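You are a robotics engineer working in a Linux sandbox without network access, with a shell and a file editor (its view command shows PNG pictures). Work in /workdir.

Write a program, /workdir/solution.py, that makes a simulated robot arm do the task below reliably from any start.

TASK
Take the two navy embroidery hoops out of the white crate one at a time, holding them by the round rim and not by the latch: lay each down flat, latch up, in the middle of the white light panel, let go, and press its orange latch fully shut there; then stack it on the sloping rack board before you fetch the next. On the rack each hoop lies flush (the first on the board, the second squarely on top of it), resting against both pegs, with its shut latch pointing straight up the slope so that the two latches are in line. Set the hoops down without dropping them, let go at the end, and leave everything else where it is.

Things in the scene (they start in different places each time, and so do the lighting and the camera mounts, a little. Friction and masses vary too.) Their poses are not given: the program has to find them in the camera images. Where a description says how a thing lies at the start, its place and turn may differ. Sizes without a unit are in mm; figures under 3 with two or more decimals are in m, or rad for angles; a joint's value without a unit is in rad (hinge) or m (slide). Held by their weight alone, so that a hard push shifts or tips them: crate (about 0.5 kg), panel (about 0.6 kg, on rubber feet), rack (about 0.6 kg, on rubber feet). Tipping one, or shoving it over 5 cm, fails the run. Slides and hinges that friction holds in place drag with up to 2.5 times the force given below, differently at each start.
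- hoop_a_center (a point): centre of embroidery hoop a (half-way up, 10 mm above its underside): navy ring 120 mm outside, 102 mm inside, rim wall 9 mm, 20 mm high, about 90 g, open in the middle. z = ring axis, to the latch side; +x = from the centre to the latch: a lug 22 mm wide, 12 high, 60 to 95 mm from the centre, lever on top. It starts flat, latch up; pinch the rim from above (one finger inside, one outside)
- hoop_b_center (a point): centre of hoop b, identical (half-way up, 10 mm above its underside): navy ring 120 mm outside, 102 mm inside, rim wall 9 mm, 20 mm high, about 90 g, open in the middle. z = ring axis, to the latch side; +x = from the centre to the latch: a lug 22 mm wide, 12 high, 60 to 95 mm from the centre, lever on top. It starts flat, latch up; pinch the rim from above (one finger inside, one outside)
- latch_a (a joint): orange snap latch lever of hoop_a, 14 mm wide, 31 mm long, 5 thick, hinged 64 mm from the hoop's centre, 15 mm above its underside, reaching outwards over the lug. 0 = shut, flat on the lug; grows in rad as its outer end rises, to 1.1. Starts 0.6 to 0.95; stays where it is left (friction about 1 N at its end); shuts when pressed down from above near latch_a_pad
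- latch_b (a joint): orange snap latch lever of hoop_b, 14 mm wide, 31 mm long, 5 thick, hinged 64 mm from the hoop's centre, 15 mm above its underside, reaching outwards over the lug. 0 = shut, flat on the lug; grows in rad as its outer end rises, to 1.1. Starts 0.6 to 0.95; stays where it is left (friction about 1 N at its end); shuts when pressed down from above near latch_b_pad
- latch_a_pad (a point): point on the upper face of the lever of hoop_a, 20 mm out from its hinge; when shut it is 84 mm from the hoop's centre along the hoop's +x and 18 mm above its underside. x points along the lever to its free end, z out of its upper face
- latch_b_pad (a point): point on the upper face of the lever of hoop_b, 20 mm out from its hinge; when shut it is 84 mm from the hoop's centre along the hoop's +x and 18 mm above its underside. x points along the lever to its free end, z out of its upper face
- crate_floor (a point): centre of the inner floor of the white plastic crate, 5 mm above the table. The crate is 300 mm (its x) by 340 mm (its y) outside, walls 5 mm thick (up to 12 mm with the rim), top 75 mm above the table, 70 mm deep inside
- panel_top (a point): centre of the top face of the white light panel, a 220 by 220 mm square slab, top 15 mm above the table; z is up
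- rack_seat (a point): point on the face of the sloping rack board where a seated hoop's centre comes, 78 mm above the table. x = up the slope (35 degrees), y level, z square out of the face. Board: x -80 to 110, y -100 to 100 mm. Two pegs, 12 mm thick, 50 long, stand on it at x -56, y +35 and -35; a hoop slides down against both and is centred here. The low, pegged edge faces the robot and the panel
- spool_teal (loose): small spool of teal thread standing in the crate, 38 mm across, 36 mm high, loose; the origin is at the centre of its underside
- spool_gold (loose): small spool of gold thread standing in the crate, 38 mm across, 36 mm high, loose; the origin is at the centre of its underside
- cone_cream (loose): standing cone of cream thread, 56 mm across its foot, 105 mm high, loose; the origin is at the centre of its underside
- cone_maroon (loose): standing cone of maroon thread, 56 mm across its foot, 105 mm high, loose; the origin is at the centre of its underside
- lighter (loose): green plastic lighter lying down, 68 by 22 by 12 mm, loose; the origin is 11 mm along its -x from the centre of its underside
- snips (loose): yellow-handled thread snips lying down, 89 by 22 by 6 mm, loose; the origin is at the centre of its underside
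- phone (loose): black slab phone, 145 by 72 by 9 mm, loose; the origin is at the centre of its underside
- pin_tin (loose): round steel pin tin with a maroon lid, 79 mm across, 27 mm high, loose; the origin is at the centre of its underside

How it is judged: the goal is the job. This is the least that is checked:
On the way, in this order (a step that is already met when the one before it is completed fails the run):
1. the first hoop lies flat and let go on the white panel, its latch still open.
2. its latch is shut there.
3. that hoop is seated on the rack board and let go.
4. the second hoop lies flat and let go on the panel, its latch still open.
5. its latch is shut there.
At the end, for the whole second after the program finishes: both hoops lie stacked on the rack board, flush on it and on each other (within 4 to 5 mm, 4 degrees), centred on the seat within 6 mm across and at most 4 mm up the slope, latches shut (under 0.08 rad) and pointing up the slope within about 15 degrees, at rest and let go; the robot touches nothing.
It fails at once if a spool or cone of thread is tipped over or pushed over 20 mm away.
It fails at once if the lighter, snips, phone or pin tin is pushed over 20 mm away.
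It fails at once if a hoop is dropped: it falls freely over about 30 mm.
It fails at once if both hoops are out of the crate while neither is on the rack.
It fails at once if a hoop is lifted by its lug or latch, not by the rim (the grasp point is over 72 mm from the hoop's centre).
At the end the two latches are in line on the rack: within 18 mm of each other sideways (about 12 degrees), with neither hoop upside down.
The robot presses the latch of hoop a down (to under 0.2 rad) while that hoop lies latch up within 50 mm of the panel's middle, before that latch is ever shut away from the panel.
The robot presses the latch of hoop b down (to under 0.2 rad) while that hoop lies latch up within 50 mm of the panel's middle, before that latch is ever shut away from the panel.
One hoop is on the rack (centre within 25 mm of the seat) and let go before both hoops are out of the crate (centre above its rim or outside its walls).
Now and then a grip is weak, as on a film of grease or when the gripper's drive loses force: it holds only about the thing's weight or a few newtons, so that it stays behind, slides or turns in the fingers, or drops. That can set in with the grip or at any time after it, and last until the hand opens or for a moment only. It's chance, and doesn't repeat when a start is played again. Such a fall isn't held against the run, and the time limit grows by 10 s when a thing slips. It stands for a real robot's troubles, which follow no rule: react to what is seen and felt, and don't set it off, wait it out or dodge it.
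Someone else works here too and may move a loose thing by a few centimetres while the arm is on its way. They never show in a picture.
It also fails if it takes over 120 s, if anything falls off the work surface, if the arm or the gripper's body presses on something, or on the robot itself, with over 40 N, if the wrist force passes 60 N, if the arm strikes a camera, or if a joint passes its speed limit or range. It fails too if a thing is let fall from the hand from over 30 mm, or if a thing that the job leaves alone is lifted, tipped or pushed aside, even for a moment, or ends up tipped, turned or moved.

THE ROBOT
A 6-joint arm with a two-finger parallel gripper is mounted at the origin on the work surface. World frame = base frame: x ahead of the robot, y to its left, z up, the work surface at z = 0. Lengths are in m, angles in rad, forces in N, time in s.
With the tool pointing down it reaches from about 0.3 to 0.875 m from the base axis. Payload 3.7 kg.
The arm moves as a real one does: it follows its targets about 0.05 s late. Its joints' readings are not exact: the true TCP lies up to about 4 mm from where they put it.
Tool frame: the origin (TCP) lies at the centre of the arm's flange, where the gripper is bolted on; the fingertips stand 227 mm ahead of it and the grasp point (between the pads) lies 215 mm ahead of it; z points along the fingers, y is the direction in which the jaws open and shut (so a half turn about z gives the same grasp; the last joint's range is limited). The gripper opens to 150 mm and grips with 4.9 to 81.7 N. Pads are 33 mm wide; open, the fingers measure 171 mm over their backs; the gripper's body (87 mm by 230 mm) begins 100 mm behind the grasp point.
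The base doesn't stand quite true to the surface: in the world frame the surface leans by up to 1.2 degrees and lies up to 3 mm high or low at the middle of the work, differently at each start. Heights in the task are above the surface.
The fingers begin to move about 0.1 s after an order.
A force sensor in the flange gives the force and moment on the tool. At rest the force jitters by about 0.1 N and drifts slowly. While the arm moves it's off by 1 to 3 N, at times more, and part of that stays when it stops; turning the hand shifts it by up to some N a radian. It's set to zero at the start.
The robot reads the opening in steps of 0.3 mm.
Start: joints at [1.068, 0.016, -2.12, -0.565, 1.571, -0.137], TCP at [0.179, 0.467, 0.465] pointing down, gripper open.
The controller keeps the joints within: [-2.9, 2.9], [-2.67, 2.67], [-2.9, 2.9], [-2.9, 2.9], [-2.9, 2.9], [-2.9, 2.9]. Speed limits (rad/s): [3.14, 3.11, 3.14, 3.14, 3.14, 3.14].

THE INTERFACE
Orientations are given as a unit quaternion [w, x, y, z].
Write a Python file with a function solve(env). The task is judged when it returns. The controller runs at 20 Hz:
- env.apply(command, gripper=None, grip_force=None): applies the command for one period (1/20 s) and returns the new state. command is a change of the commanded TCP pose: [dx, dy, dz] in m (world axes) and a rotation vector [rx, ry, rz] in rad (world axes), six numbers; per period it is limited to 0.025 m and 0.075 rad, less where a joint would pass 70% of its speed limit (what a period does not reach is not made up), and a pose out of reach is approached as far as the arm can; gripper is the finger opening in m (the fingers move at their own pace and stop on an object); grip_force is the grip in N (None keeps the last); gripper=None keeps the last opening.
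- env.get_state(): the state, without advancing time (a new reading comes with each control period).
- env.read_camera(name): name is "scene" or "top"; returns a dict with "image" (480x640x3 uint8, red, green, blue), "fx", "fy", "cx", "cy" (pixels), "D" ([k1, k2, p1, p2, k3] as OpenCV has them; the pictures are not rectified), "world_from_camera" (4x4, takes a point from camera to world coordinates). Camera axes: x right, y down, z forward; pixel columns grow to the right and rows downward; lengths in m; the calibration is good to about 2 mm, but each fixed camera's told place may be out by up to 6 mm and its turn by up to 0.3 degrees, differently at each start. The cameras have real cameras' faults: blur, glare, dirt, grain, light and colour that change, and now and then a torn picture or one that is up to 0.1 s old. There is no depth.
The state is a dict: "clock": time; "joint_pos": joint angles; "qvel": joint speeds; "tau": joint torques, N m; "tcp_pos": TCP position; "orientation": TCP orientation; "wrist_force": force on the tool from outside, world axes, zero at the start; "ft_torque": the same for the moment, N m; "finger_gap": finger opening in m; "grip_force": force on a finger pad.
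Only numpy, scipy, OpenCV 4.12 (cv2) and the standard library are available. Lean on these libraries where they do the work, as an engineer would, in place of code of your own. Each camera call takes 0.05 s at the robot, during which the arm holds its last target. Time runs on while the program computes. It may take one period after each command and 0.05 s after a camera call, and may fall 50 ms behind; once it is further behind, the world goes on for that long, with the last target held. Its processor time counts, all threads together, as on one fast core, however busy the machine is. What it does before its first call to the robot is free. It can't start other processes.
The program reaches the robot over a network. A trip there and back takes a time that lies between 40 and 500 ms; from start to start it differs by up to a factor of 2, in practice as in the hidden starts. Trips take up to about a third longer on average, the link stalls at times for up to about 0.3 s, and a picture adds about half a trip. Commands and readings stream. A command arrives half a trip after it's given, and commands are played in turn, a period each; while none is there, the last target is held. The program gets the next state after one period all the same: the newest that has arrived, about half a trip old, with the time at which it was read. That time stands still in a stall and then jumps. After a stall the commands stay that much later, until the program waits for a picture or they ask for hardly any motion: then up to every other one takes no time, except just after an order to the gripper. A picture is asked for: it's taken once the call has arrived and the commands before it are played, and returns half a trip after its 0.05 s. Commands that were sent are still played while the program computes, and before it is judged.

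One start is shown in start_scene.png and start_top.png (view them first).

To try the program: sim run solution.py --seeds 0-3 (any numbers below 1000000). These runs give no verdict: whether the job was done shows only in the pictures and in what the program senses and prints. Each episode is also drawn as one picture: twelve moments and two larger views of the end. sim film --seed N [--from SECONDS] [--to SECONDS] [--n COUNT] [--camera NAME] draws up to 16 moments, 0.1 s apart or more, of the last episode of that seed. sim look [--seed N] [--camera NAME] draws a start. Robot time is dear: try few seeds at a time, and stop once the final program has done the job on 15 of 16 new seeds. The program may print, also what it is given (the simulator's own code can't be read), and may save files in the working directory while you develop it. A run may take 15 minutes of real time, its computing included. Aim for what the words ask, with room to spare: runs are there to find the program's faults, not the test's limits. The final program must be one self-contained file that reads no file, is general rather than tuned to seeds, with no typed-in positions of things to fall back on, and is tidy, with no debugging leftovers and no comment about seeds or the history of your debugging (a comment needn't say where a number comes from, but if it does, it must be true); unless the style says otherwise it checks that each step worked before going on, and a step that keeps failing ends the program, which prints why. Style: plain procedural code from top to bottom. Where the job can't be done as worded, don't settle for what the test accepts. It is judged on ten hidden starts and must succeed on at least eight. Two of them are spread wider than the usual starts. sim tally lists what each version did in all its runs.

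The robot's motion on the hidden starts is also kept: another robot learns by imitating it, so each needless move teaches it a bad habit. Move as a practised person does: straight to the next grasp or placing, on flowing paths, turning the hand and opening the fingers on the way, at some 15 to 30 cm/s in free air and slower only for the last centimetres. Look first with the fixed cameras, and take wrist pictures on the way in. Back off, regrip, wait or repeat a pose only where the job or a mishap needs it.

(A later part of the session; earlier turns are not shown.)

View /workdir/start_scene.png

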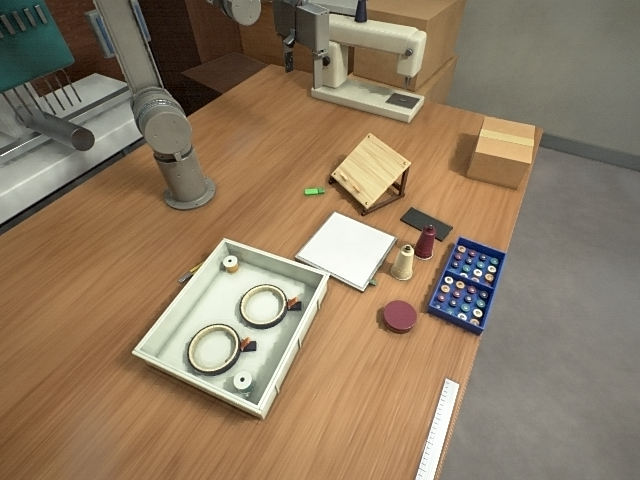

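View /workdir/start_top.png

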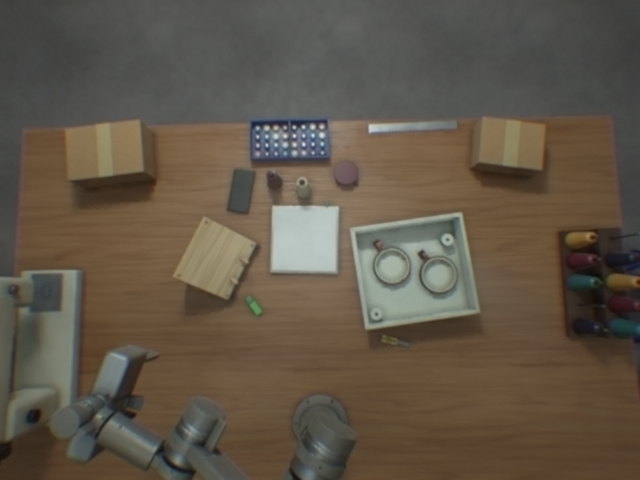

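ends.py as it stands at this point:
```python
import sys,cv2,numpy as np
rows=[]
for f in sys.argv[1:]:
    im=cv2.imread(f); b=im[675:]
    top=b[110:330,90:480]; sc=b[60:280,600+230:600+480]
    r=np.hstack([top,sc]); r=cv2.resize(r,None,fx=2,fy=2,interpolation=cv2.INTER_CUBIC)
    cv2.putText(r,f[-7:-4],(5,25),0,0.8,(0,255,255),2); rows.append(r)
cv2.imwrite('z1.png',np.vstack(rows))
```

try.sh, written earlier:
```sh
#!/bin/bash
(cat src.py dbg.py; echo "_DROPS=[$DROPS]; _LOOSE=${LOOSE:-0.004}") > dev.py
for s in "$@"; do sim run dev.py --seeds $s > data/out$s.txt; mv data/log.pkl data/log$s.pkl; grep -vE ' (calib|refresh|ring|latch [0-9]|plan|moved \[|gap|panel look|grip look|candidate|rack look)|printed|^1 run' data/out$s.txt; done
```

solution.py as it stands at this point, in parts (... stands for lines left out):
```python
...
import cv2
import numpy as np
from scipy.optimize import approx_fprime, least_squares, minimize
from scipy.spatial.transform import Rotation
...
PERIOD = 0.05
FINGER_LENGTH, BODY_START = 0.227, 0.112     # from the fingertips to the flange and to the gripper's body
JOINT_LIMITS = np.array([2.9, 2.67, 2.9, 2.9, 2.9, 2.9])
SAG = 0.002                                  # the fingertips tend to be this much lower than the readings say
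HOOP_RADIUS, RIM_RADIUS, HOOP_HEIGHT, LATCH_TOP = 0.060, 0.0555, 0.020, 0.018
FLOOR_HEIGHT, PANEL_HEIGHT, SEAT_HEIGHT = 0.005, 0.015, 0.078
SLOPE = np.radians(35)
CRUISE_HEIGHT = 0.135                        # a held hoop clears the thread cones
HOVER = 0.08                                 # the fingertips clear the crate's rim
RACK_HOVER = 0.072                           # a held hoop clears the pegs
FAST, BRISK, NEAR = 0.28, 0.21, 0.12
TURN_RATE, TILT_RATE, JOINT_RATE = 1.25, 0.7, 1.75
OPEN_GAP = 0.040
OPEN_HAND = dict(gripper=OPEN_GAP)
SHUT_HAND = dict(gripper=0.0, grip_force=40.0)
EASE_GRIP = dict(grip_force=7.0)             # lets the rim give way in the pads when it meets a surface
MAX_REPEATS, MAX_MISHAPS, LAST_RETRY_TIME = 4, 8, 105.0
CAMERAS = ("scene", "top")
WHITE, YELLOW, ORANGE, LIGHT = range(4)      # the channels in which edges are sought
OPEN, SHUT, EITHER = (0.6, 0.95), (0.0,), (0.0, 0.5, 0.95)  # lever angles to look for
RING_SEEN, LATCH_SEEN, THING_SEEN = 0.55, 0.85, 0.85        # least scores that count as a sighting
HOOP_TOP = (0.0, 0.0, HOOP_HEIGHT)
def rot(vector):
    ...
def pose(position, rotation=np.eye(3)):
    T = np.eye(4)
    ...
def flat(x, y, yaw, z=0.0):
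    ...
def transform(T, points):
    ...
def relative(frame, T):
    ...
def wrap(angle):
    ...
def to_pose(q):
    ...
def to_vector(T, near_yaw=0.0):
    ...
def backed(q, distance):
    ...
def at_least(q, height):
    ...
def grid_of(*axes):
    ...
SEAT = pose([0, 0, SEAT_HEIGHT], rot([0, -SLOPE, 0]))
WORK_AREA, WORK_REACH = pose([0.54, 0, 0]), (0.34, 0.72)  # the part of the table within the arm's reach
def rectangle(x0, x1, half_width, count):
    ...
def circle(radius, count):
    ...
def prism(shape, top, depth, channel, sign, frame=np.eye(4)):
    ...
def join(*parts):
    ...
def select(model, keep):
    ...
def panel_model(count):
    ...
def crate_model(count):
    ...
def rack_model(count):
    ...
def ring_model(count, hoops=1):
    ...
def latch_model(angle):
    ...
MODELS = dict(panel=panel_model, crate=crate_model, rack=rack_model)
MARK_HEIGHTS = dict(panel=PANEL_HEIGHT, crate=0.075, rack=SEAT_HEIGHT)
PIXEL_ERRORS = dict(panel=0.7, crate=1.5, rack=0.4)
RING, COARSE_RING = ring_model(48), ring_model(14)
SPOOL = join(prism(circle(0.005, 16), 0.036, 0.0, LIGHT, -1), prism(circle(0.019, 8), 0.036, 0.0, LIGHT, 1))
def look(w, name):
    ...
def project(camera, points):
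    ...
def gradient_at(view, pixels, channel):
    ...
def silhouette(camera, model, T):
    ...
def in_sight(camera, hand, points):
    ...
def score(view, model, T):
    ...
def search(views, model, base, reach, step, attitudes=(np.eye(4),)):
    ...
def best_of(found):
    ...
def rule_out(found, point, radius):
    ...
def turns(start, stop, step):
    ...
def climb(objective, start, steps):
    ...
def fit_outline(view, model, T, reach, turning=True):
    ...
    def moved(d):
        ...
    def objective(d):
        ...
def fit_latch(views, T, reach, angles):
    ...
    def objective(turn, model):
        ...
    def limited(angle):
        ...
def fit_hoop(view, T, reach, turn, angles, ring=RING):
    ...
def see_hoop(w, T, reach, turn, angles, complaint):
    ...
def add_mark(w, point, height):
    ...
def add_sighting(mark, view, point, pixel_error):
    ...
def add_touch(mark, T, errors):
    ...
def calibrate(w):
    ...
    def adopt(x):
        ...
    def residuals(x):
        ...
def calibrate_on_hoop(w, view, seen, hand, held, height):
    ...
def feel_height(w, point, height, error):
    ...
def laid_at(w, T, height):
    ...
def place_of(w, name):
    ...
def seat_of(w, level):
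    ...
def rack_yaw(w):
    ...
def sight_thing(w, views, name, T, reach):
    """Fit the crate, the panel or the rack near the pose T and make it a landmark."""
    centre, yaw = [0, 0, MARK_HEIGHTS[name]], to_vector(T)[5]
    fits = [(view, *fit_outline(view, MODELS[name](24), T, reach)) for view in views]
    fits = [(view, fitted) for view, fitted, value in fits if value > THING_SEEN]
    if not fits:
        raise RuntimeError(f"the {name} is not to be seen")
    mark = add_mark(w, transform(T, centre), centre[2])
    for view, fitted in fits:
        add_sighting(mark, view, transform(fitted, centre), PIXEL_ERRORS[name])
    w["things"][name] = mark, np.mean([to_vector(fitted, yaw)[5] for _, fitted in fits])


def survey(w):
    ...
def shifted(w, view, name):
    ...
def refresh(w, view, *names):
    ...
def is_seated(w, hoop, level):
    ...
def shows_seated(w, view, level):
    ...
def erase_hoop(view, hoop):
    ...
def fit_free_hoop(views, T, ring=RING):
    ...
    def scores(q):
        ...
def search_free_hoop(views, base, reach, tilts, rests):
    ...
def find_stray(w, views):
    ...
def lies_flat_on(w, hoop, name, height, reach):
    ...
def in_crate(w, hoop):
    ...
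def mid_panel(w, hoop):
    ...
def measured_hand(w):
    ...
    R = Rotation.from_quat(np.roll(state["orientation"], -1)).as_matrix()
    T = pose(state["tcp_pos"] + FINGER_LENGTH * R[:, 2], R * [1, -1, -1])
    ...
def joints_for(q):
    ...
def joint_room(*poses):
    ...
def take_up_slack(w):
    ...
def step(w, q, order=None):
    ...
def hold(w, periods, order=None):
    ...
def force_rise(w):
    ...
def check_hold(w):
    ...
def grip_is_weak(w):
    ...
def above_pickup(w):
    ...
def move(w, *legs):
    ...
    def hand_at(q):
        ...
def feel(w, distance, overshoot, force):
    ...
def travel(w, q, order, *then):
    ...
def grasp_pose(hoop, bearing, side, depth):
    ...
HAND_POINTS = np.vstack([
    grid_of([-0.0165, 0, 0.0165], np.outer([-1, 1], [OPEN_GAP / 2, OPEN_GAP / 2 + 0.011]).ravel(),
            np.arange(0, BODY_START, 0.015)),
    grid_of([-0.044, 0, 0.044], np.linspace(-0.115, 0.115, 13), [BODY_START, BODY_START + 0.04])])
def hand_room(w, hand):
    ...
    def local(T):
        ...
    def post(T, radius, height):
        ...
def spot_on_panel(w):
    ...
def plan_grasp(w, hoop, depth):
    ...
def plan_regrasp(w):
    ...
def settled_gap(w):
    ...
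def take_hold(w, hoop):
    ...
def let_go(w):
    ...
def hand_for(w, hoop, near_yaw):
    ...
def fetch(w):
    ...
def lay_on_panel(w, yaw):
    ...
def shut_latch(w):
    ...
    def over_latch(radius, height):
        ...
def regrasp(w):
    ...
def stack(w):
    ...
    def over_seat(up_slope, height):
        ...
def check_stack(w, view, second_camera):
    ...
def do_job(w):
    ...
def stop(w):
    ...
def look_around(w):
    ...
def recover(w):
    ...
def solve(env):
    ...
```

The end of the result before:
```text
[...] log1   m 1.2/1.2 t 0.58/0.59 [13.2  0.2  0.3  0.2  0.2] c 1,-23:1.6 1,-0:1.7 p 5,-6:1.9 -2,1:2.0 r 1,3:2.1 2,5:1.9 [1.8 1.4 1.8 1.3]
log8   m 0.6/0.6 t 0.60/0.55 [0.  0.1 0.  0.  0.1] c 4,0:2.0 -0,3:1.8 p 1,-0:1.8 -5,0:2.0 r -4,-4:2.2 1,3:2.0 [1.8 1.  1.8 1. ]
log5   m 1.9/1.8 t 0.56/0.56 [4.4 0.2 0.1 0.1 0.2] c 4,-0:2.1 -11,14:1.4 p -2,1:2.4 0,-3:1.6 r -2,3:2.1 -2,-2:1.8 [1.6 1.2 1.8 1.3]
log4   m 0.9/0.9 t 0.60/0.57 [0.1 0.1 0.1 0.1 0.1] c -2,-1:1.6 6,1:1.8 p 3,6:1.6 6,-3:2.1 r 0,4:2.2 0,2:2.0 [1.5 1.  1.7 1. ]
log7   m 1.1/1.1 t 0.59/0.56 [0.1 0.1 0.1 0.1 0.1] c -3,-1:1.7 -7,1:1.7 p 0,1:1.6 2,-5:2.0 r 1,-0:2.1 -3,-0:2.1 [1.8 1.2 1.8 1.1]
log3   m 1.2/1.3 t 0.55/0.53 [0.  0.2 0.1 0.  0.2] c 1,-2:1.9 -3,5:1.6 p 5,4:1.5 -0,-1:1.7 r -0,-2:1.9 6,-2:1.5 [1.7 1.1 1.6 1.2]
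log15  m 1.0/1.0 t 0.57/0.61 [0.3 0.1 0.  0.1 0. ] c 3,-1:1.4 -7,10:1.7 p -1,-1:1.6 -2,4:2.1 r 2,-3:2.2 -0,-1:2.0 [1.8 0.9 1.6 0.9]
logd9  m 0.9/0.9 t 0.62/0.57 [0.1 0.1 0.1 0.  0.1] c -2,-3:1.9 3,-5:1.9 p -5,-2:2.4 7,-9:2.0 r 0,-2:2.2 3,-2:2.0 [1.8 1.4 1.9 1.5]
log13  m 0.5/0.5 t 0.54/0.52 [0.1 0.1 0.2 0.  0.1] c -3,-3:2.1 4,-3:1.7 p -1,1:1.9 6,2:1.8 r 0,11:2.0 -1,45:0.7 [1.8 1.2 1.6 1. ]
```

```bash
cd /workdir && python3 - <<'E'
s=open('src.py').read()
s=s.replace('''    fits = [(view, fitted) for view, fitted, value in fits if value > THING_SEEN]
''','''    least = max(THING_SEEN, 0.55 * max(value for _, _, value in fits))  # the arm may hide it from one camera
    fits = [(view, fitted) for view, fitted, value in fits if value > least]
''')
open('src.py','w').write(s)
E
grep -v '# DEV' src.py > solution.py; python3 -m py_compile solution.py; awk 'length>120{print FILENAME": "FNR": "length}' solution.py; sim run solution.py --seeds 104-107 | tee data/final_104.txt; python3 ends.py pics/film_*_10[4-7].png
```

View /workdir/z1.png

```text
seed 104: ran (46.58 s, 1.08 s of it while the program computed)
  peaks (forces smoothed over 0.04 s; joint_speed as a share of its limit): {'wrist_N': 19.18, 'joint_speed': 0.49}
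  printed:
    done: both hoops are stacked on the rack with their latches shut
seed 105: ran (47.18 s, 1.2 s of it while the program computed)
  peaks (forces smoothed over 0.04 s; joint_speed as a share of its limit): {'wrist_N': 19.9, 'joint_speed': 0.57}; upsets: ['panel was moved 29 mm at 3.1 s']
  printed:
    the panel has been moved
    the grip is weak: gripping afresh
    done: both hoops are stacked on the rack with their latches shut
seed 106: ran (50.77 s, 1.32 s of it while the program computed)
  peaks (forces smoothed over 0.04 s; joint_speed as a share of its limit): {'wrist_N': 18.63, 'joint_speed': 0.44}
  printed:
    at 39.4 s: the hoop slipped in the fingers
    done: both hoops are stacked on the rack with their latches shut
seed 107: ran (47.43 s, 1.25 s of it while the program computed)
  peaks (forces smoothed over 0.04 s; joint_speed as a share of its limit): {'wrist_N': 23.67, 'joint_speed': 0.48}
  printed:
    done: both hoops are stacked on the rack with their latches shut
seed 104 drawn, picture: /workdir/pics/film_48_104.png
seed 105 drawn, picture: /workdir/pics/film_48_105.png
seed 106 drawn, picture: /workdir/pics/film_48_106.png
seed 107 drawn, picture: /workdir/pics/film_48_107.png
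4 run
```

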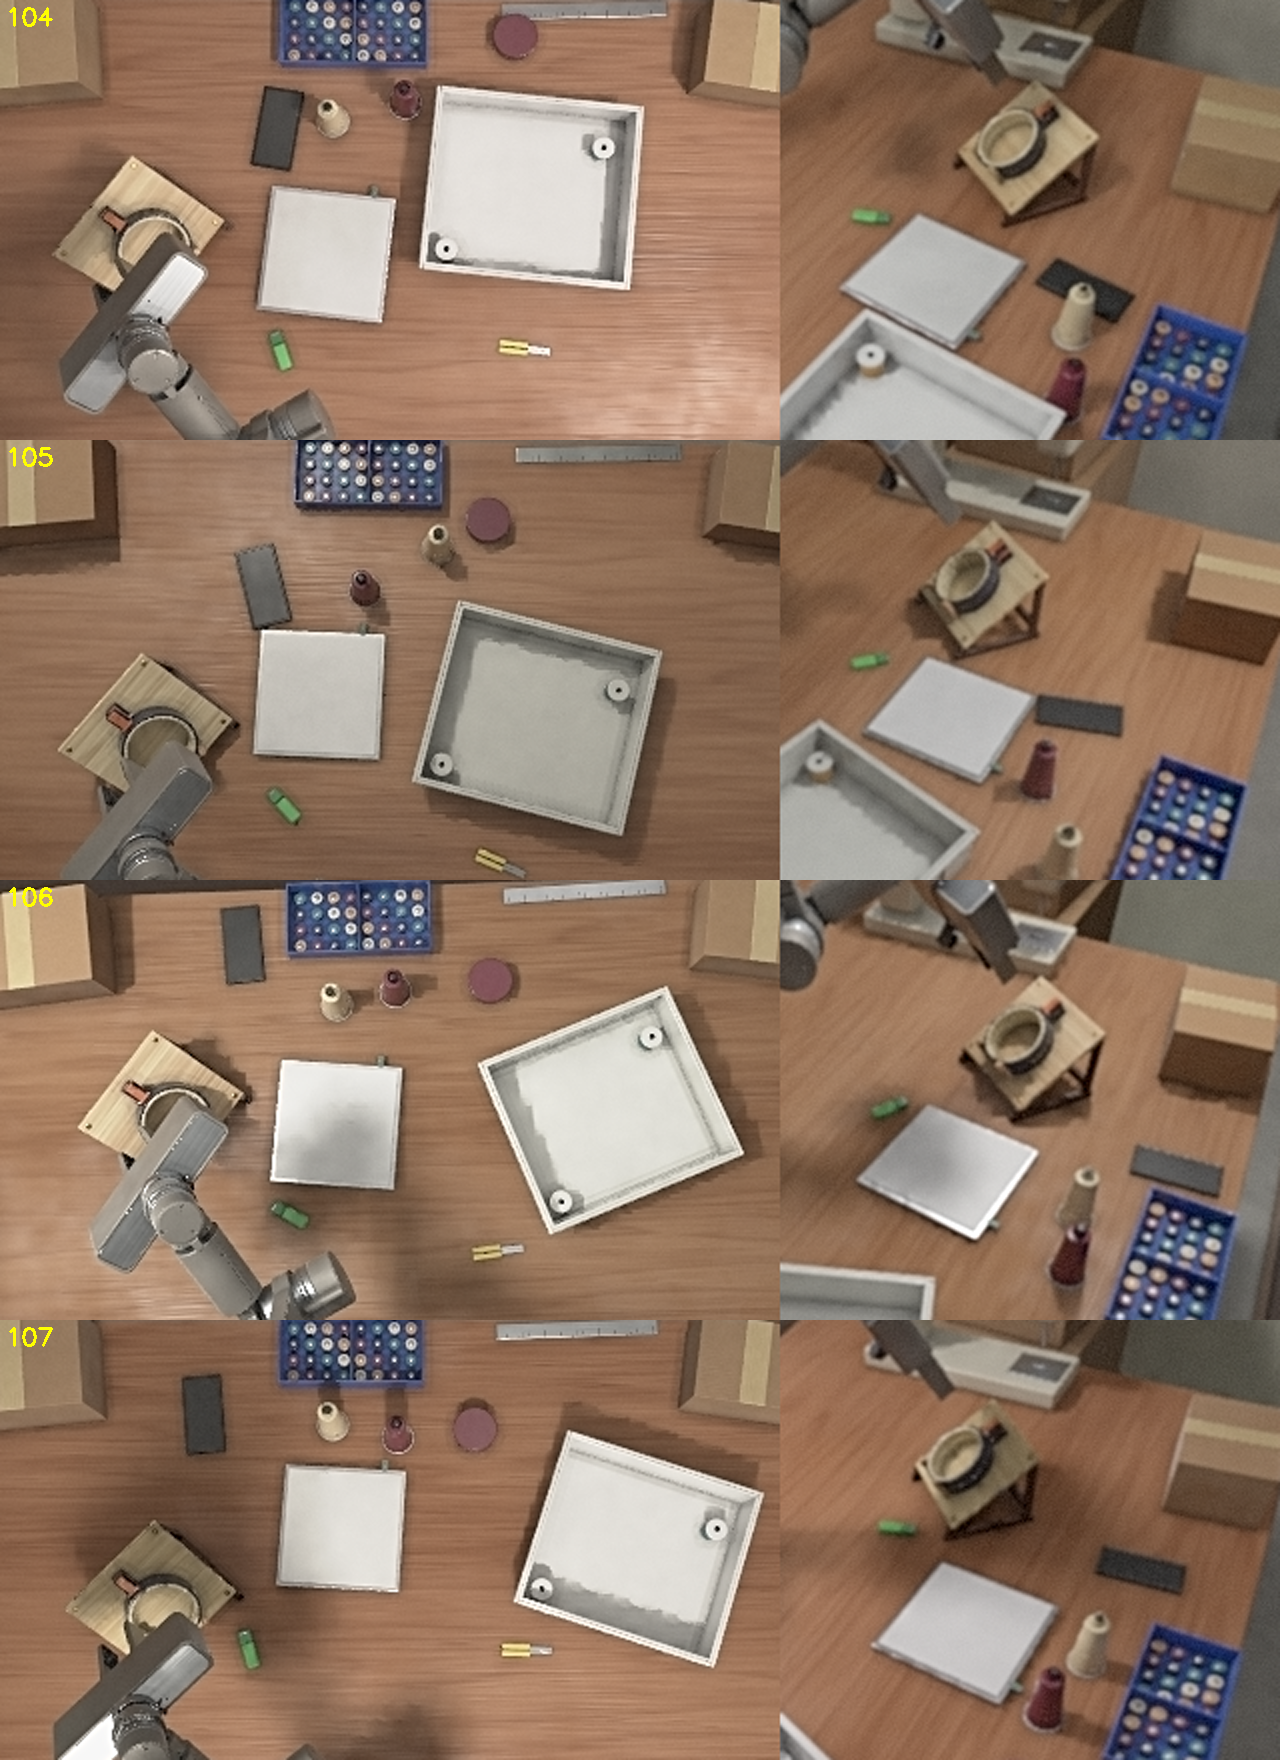

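```bash
cd /workdir && sim film --seed 106 --from 38.4 --to 43.9 --n 12 --camera scene
```

```bash
cd /workdir && sim run solution.py --seeds 108-111 | tee data/final_108.txt; python3 ends.py pics/film_*_10[89].png pics/film_*_11[01].png; ls -t pics | head -6
```

```text
picture: /workdir/pics/part_3_106.png
```

```text
seed 108: ran (50.09 s, 1.18 s of it while the program computed)
  peaks (forces smoothed over 0.04 s; joint_speed as a share of its limit): {'wrist_N': 21.43, 'joint_speed': 0.57}; upsets: ['panel was moved 27 mm at 3.0 s']
  printed:
    the panel has been moved
    done: both hoops are stacked on the rack with their latches shut
seed 109: ran (48.69 s, 1.07 s of it while the program computed)
  peaks (forces smoothed over 0.04 s; joint_speed as a share of its limit): {'wrist_N': 21.52, 'joint_speed': 0.38}
  printed:
    done: both hoops are stacked on the rack with their latches shut
seed 110: ran (50.58 s, 1.29 s of it while the program computed)
  peaks (forces smoothed over 0.04 s; joint_speed as a share of its limit): {'wrist_N': 20.53, 'joint_speed': 0.44}
  printed:
    at 45.6 s: the hoop is not seated on the rack
    done: both hoops are stacked on the rack with their latches shut
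seed 111: ran (51.55 s, 1.3 s of it while the program computed)
  peaks (forces smoothed over 0.04 s; joint_speed as a share of its limit): {'wrist_N': 19.9, 'joint_speed': 0.47}
  printed:
    at 29.6 s: the hoop slipped in the fingers
    done: both hoops are stacked on the rack with their latches shut
seed 108 drawn, picture: /workdir/pics/film_52_108.png
seed 109 drawn, picture: /workdir/pics/film_52_109.png
seed 110 drawn, picture: /workdir/pics/film_52_110.png
seed 111 drawn, picture: /workdir/pics/film_52_111.png
4 run
film_52_111.png
film_52_110.png
film_52_109.png
film_52_108.png
part_3_106.png
film_48_107.png
```

View /workdir/pics/part_3_106.png

View /workdir/z1.png

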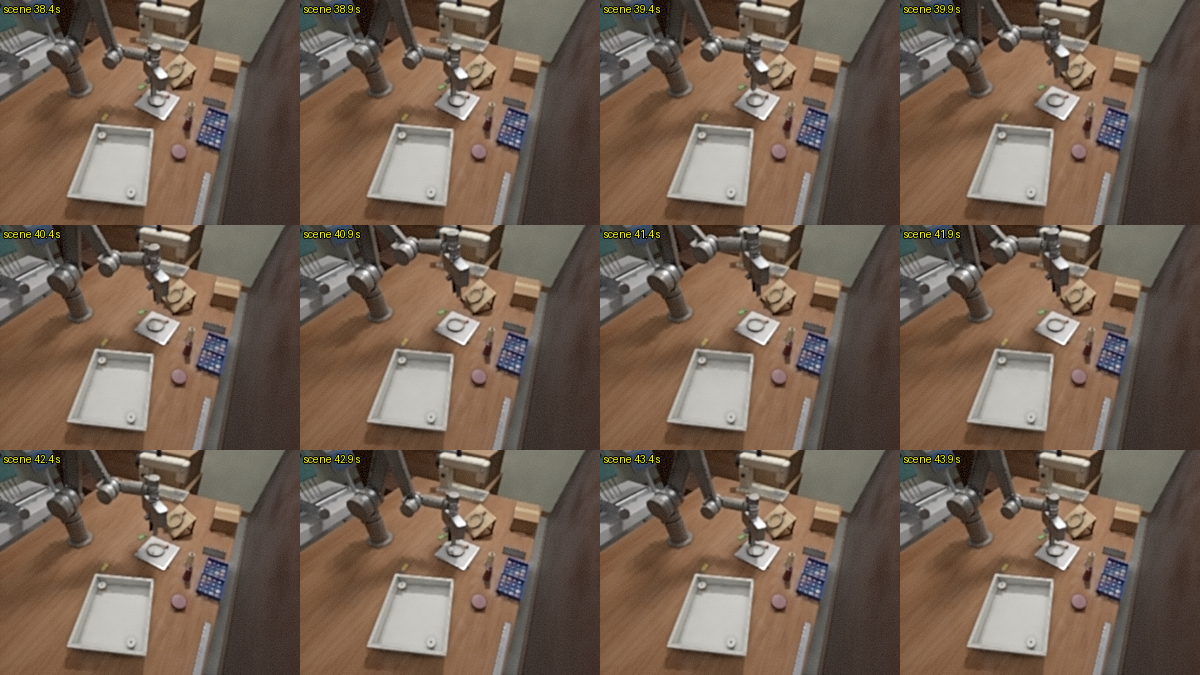

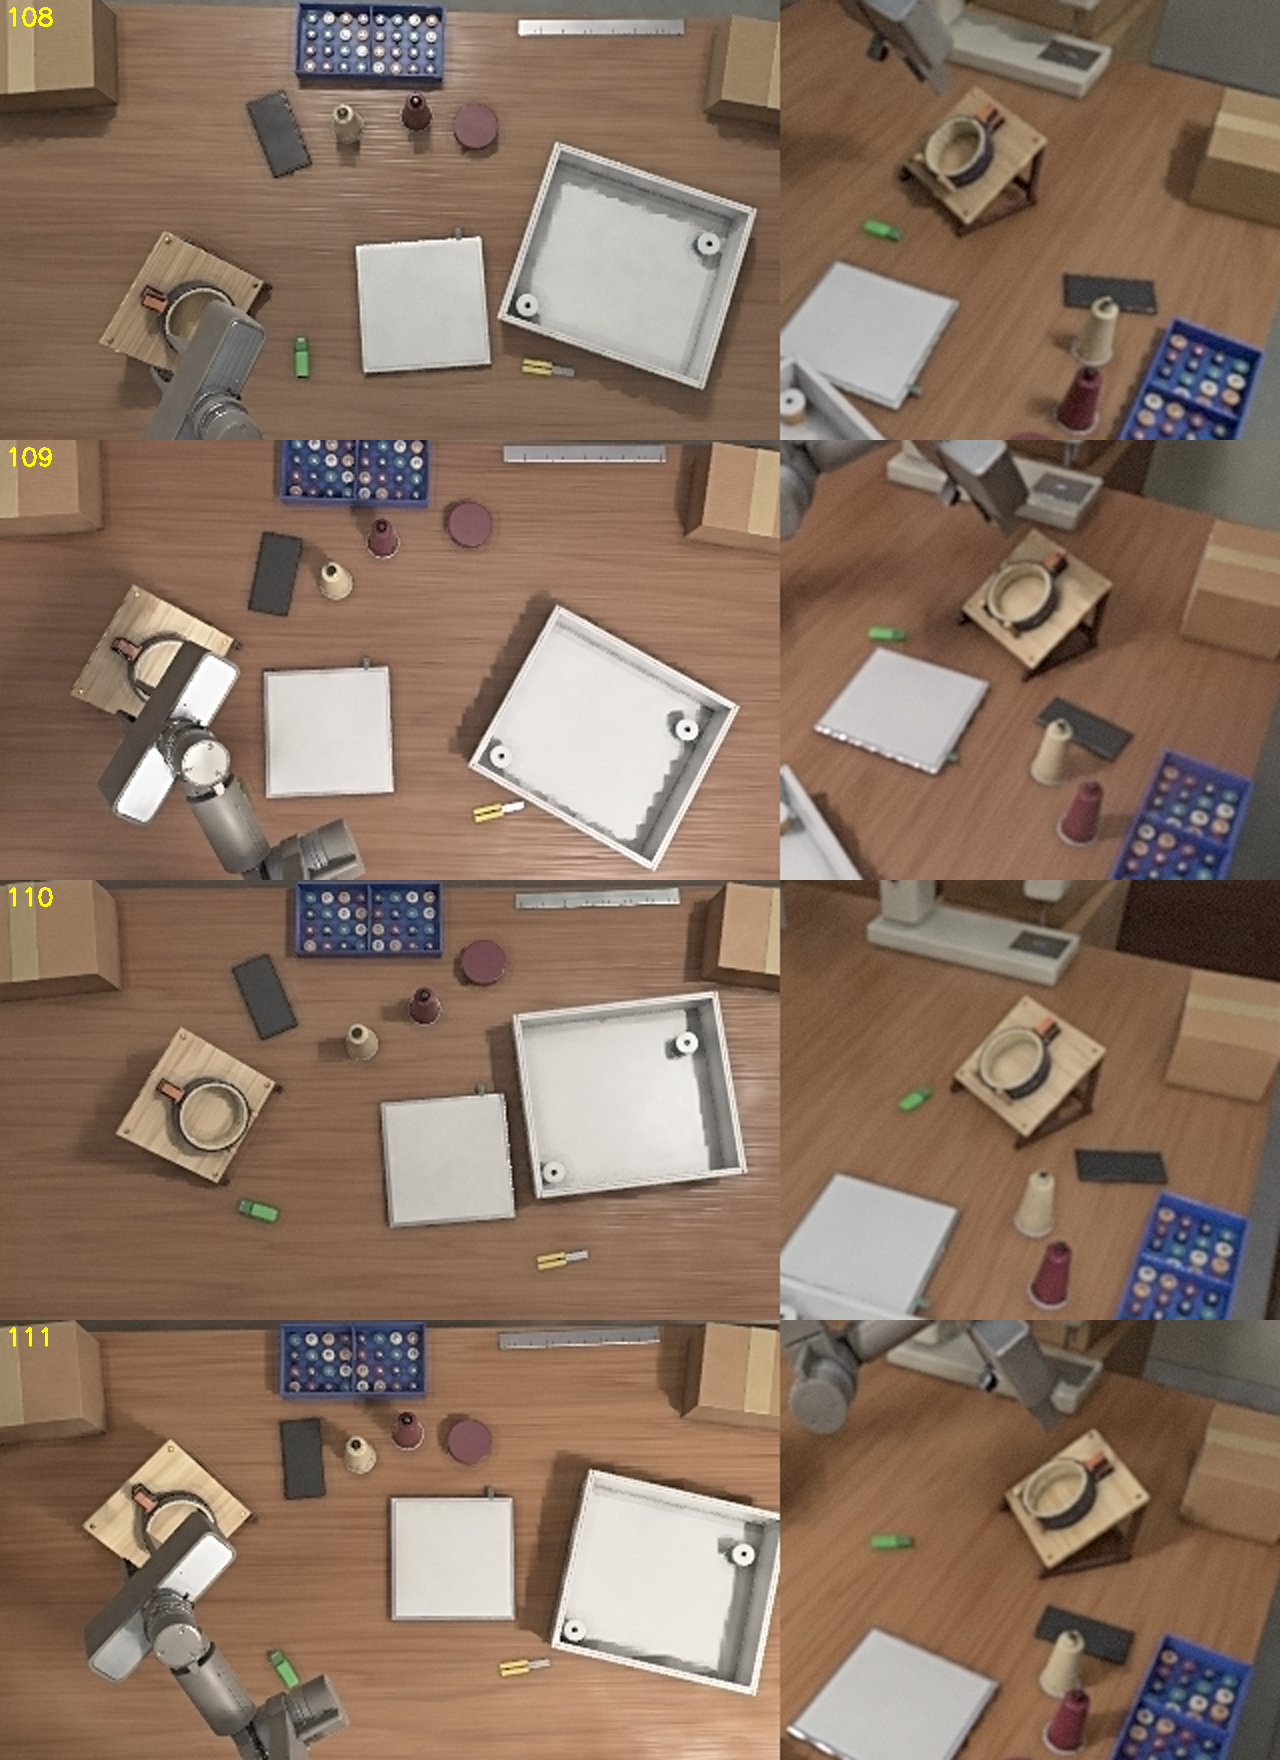

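```bash
cd /workdir && ./try.sh 110 >/dev/null; tail -32 data/out110.txt; grep -B3 "stack 0" data/out110.txt; cat t12.py t13.py | head -60
```

```text
     34.38 panel look [-1.36  1.45  0.   -0.    0.   -1.21]
     34.38 calib [-0.81  0.28 -0.01] 2.063
     34.38 refresh panel [ 0.86 -1.93  0.75] 1.242
     36.46 press 0.179 5.212
     38.62 ring 1.694
     38.62   latch 1.421 0.000 2.103
     38.62 grip look [-0.16  1.38  0.    0.   -0.    2.09]
     38.62 gap 8.235 40.542
     41.20 ring 1.650
     41.20   latch 0.590 0.000 0.049
     41.20 rack look [-2.67 -1.55 -0.1  -0.03 -0.02 -0.01]
     41.20 refresh rack [ 1.62 -1.23  0.13] 2.082
     41.20 calib [-0.78  0.29  0.01] 2.037
     43.09 rack touch [ 6.08 -0.1  -0.38 -0.03 -0.08  0.02] 5.019
     44.64 refresh rack [ 2.59 -1.47 -0.17] 2.279
     44.64 ring 1.584
     44.64   latch 1.018 0.000 -11.324
     44.64 stack 1 0.794 -0.172 0.000 -11.324
     44.98 ring 1.598
     44.98   latch 1.046 0.000 -11.319
     44.98 stack 1 0.661 -0.170 0.000 -11.319
    at 45.0 s: the hoop is not seated on the rack
     48.50 refresh panel [ 0.45 -2.1   0.66] 1.328
     48.50 refresh crate [ 0.99 31.2  -0.16] 1.444
     48.50 refresh rack [ 2.63 -1.38 -0.06] 2.314
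     48.50 candidate [551.25 341.7   95.92  29.78 -17.44] [1.58 1.22]
     48.50   candidate latch 0.876 0.659
     48.50 stray [551.25 341.7   95.92  29.78 -17.44  59.16] 1.050 True
     48.50 stack 1 0.541 1.603 -2.438 -1.785
    done: both hoops are stacked on the rack with their latches shut
seed 110 drawn, picture: /workdir/pics/film_53_110.png
1 run
     26.39 refresh rack [ 1.84 -1.32 -0.1 ] 2.342
     26.39 ring 1.514
     26.39   latch 1.234 0.000 -1.612
     26.39 stack 0 0.362 -0.442 0.000 -1.612
from lib import *
from scipy.optimize import least_squares
np.set_printoptions(precision=3)
Q=[];P=[]
for s in (0,2,3,4,5,6,7,8,11,13):
    L,SH=load(s); st=[e for e in L if e[0]=='step']
    v=np.abs([e[4]['qvel'] for e in st]); i=np.unravel_index(v.argmax(),v.shape); q=np.array([e[4]['joint_pos'] for e in st])
    print(s,v.max(0)/3.14,'at',st[i[0]][4]['clock'],st[i[0]][4]['tcp_pos'],'range',q.min(0).round(1),q.max(0).round(1))
    for e in st[::5]:
        if abs(e[4]['orientation'][[0,3]]).max()<.01: Q.append(e[4]['joint_pos']);P.append(e[4]['tcp_pos'])
Q=np.array(Q);P=np.array(P); r=np.sqrt(P[:,0]**2+P[:,1]**2-.068**2)
A=np.c_[np.sin(Q[:,1]),np.cos(Q[:,1]),np.sin(Q[:,1]+Q[:,2]),np.cos(Q[:,1]+Q[:,2]),np.ones(len(Q))]
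for y in (r,P[:,2]): c=np.linalg.lstsq(A,y,rcond=None)[0]; print(c,np.std(A@c-y))
from lib import *
from scipy.optimize import least_squares
from scipy.spatial.transform import Rotation as Ro
np.set_printoptions(precision=4)
Q=[];P=[];Z=[]
for s in (0,2,3,4,5,6,7,8,11,13):
    for e in [e for e in load(s)[0] if e[0]=='step'][::5]:
        Q.append(e[4]['joint_pos']);P.append(e[4]['tcp_pos']);Z.append(Ro.from_quat(np.roll(e[4]['orientation'],-1)).as_matrix()[:,2])
Q,P,Z=map(np.array,(Q,P,Z)); c,s=np.cos(Q[:,0]),np.sin(Q[:,0])
loc=lambda V:np.c_[c*V[:,0]+s*V[:,1],-s*V[:,0]+c*V[:,1],V[:,2]]
p,z=loc(P),loc(Z); f=Q[:,2]-Q[:,1]; g=f-Q[:,3]
for k in (0,2):
    A=np.c_[np.sin(Q[:,1]),np.cos(Q[:,1]),np.sin(f),np.cos(f),np.sin(g),np.cos(g),z[:,k],np.ones(len(Q))]
    x=np.linalg.lstsq(A,p[:,k],rcond=None)[0]; print(x,np.std(A@x-p[:,k]))
A=np.c_[z[:,1],np.ones(len(Q))]; x=np.linalg.lstsq(A,p[:,1],rcond=None)[0]; print(x,np.std(A@x-p[:,1]))
i=Q[:,2].argmin(); print(Q[i],P[i],Z[i]); i=Q[:,3].argmin(); print(Q[i],P[i],Z[i])
```

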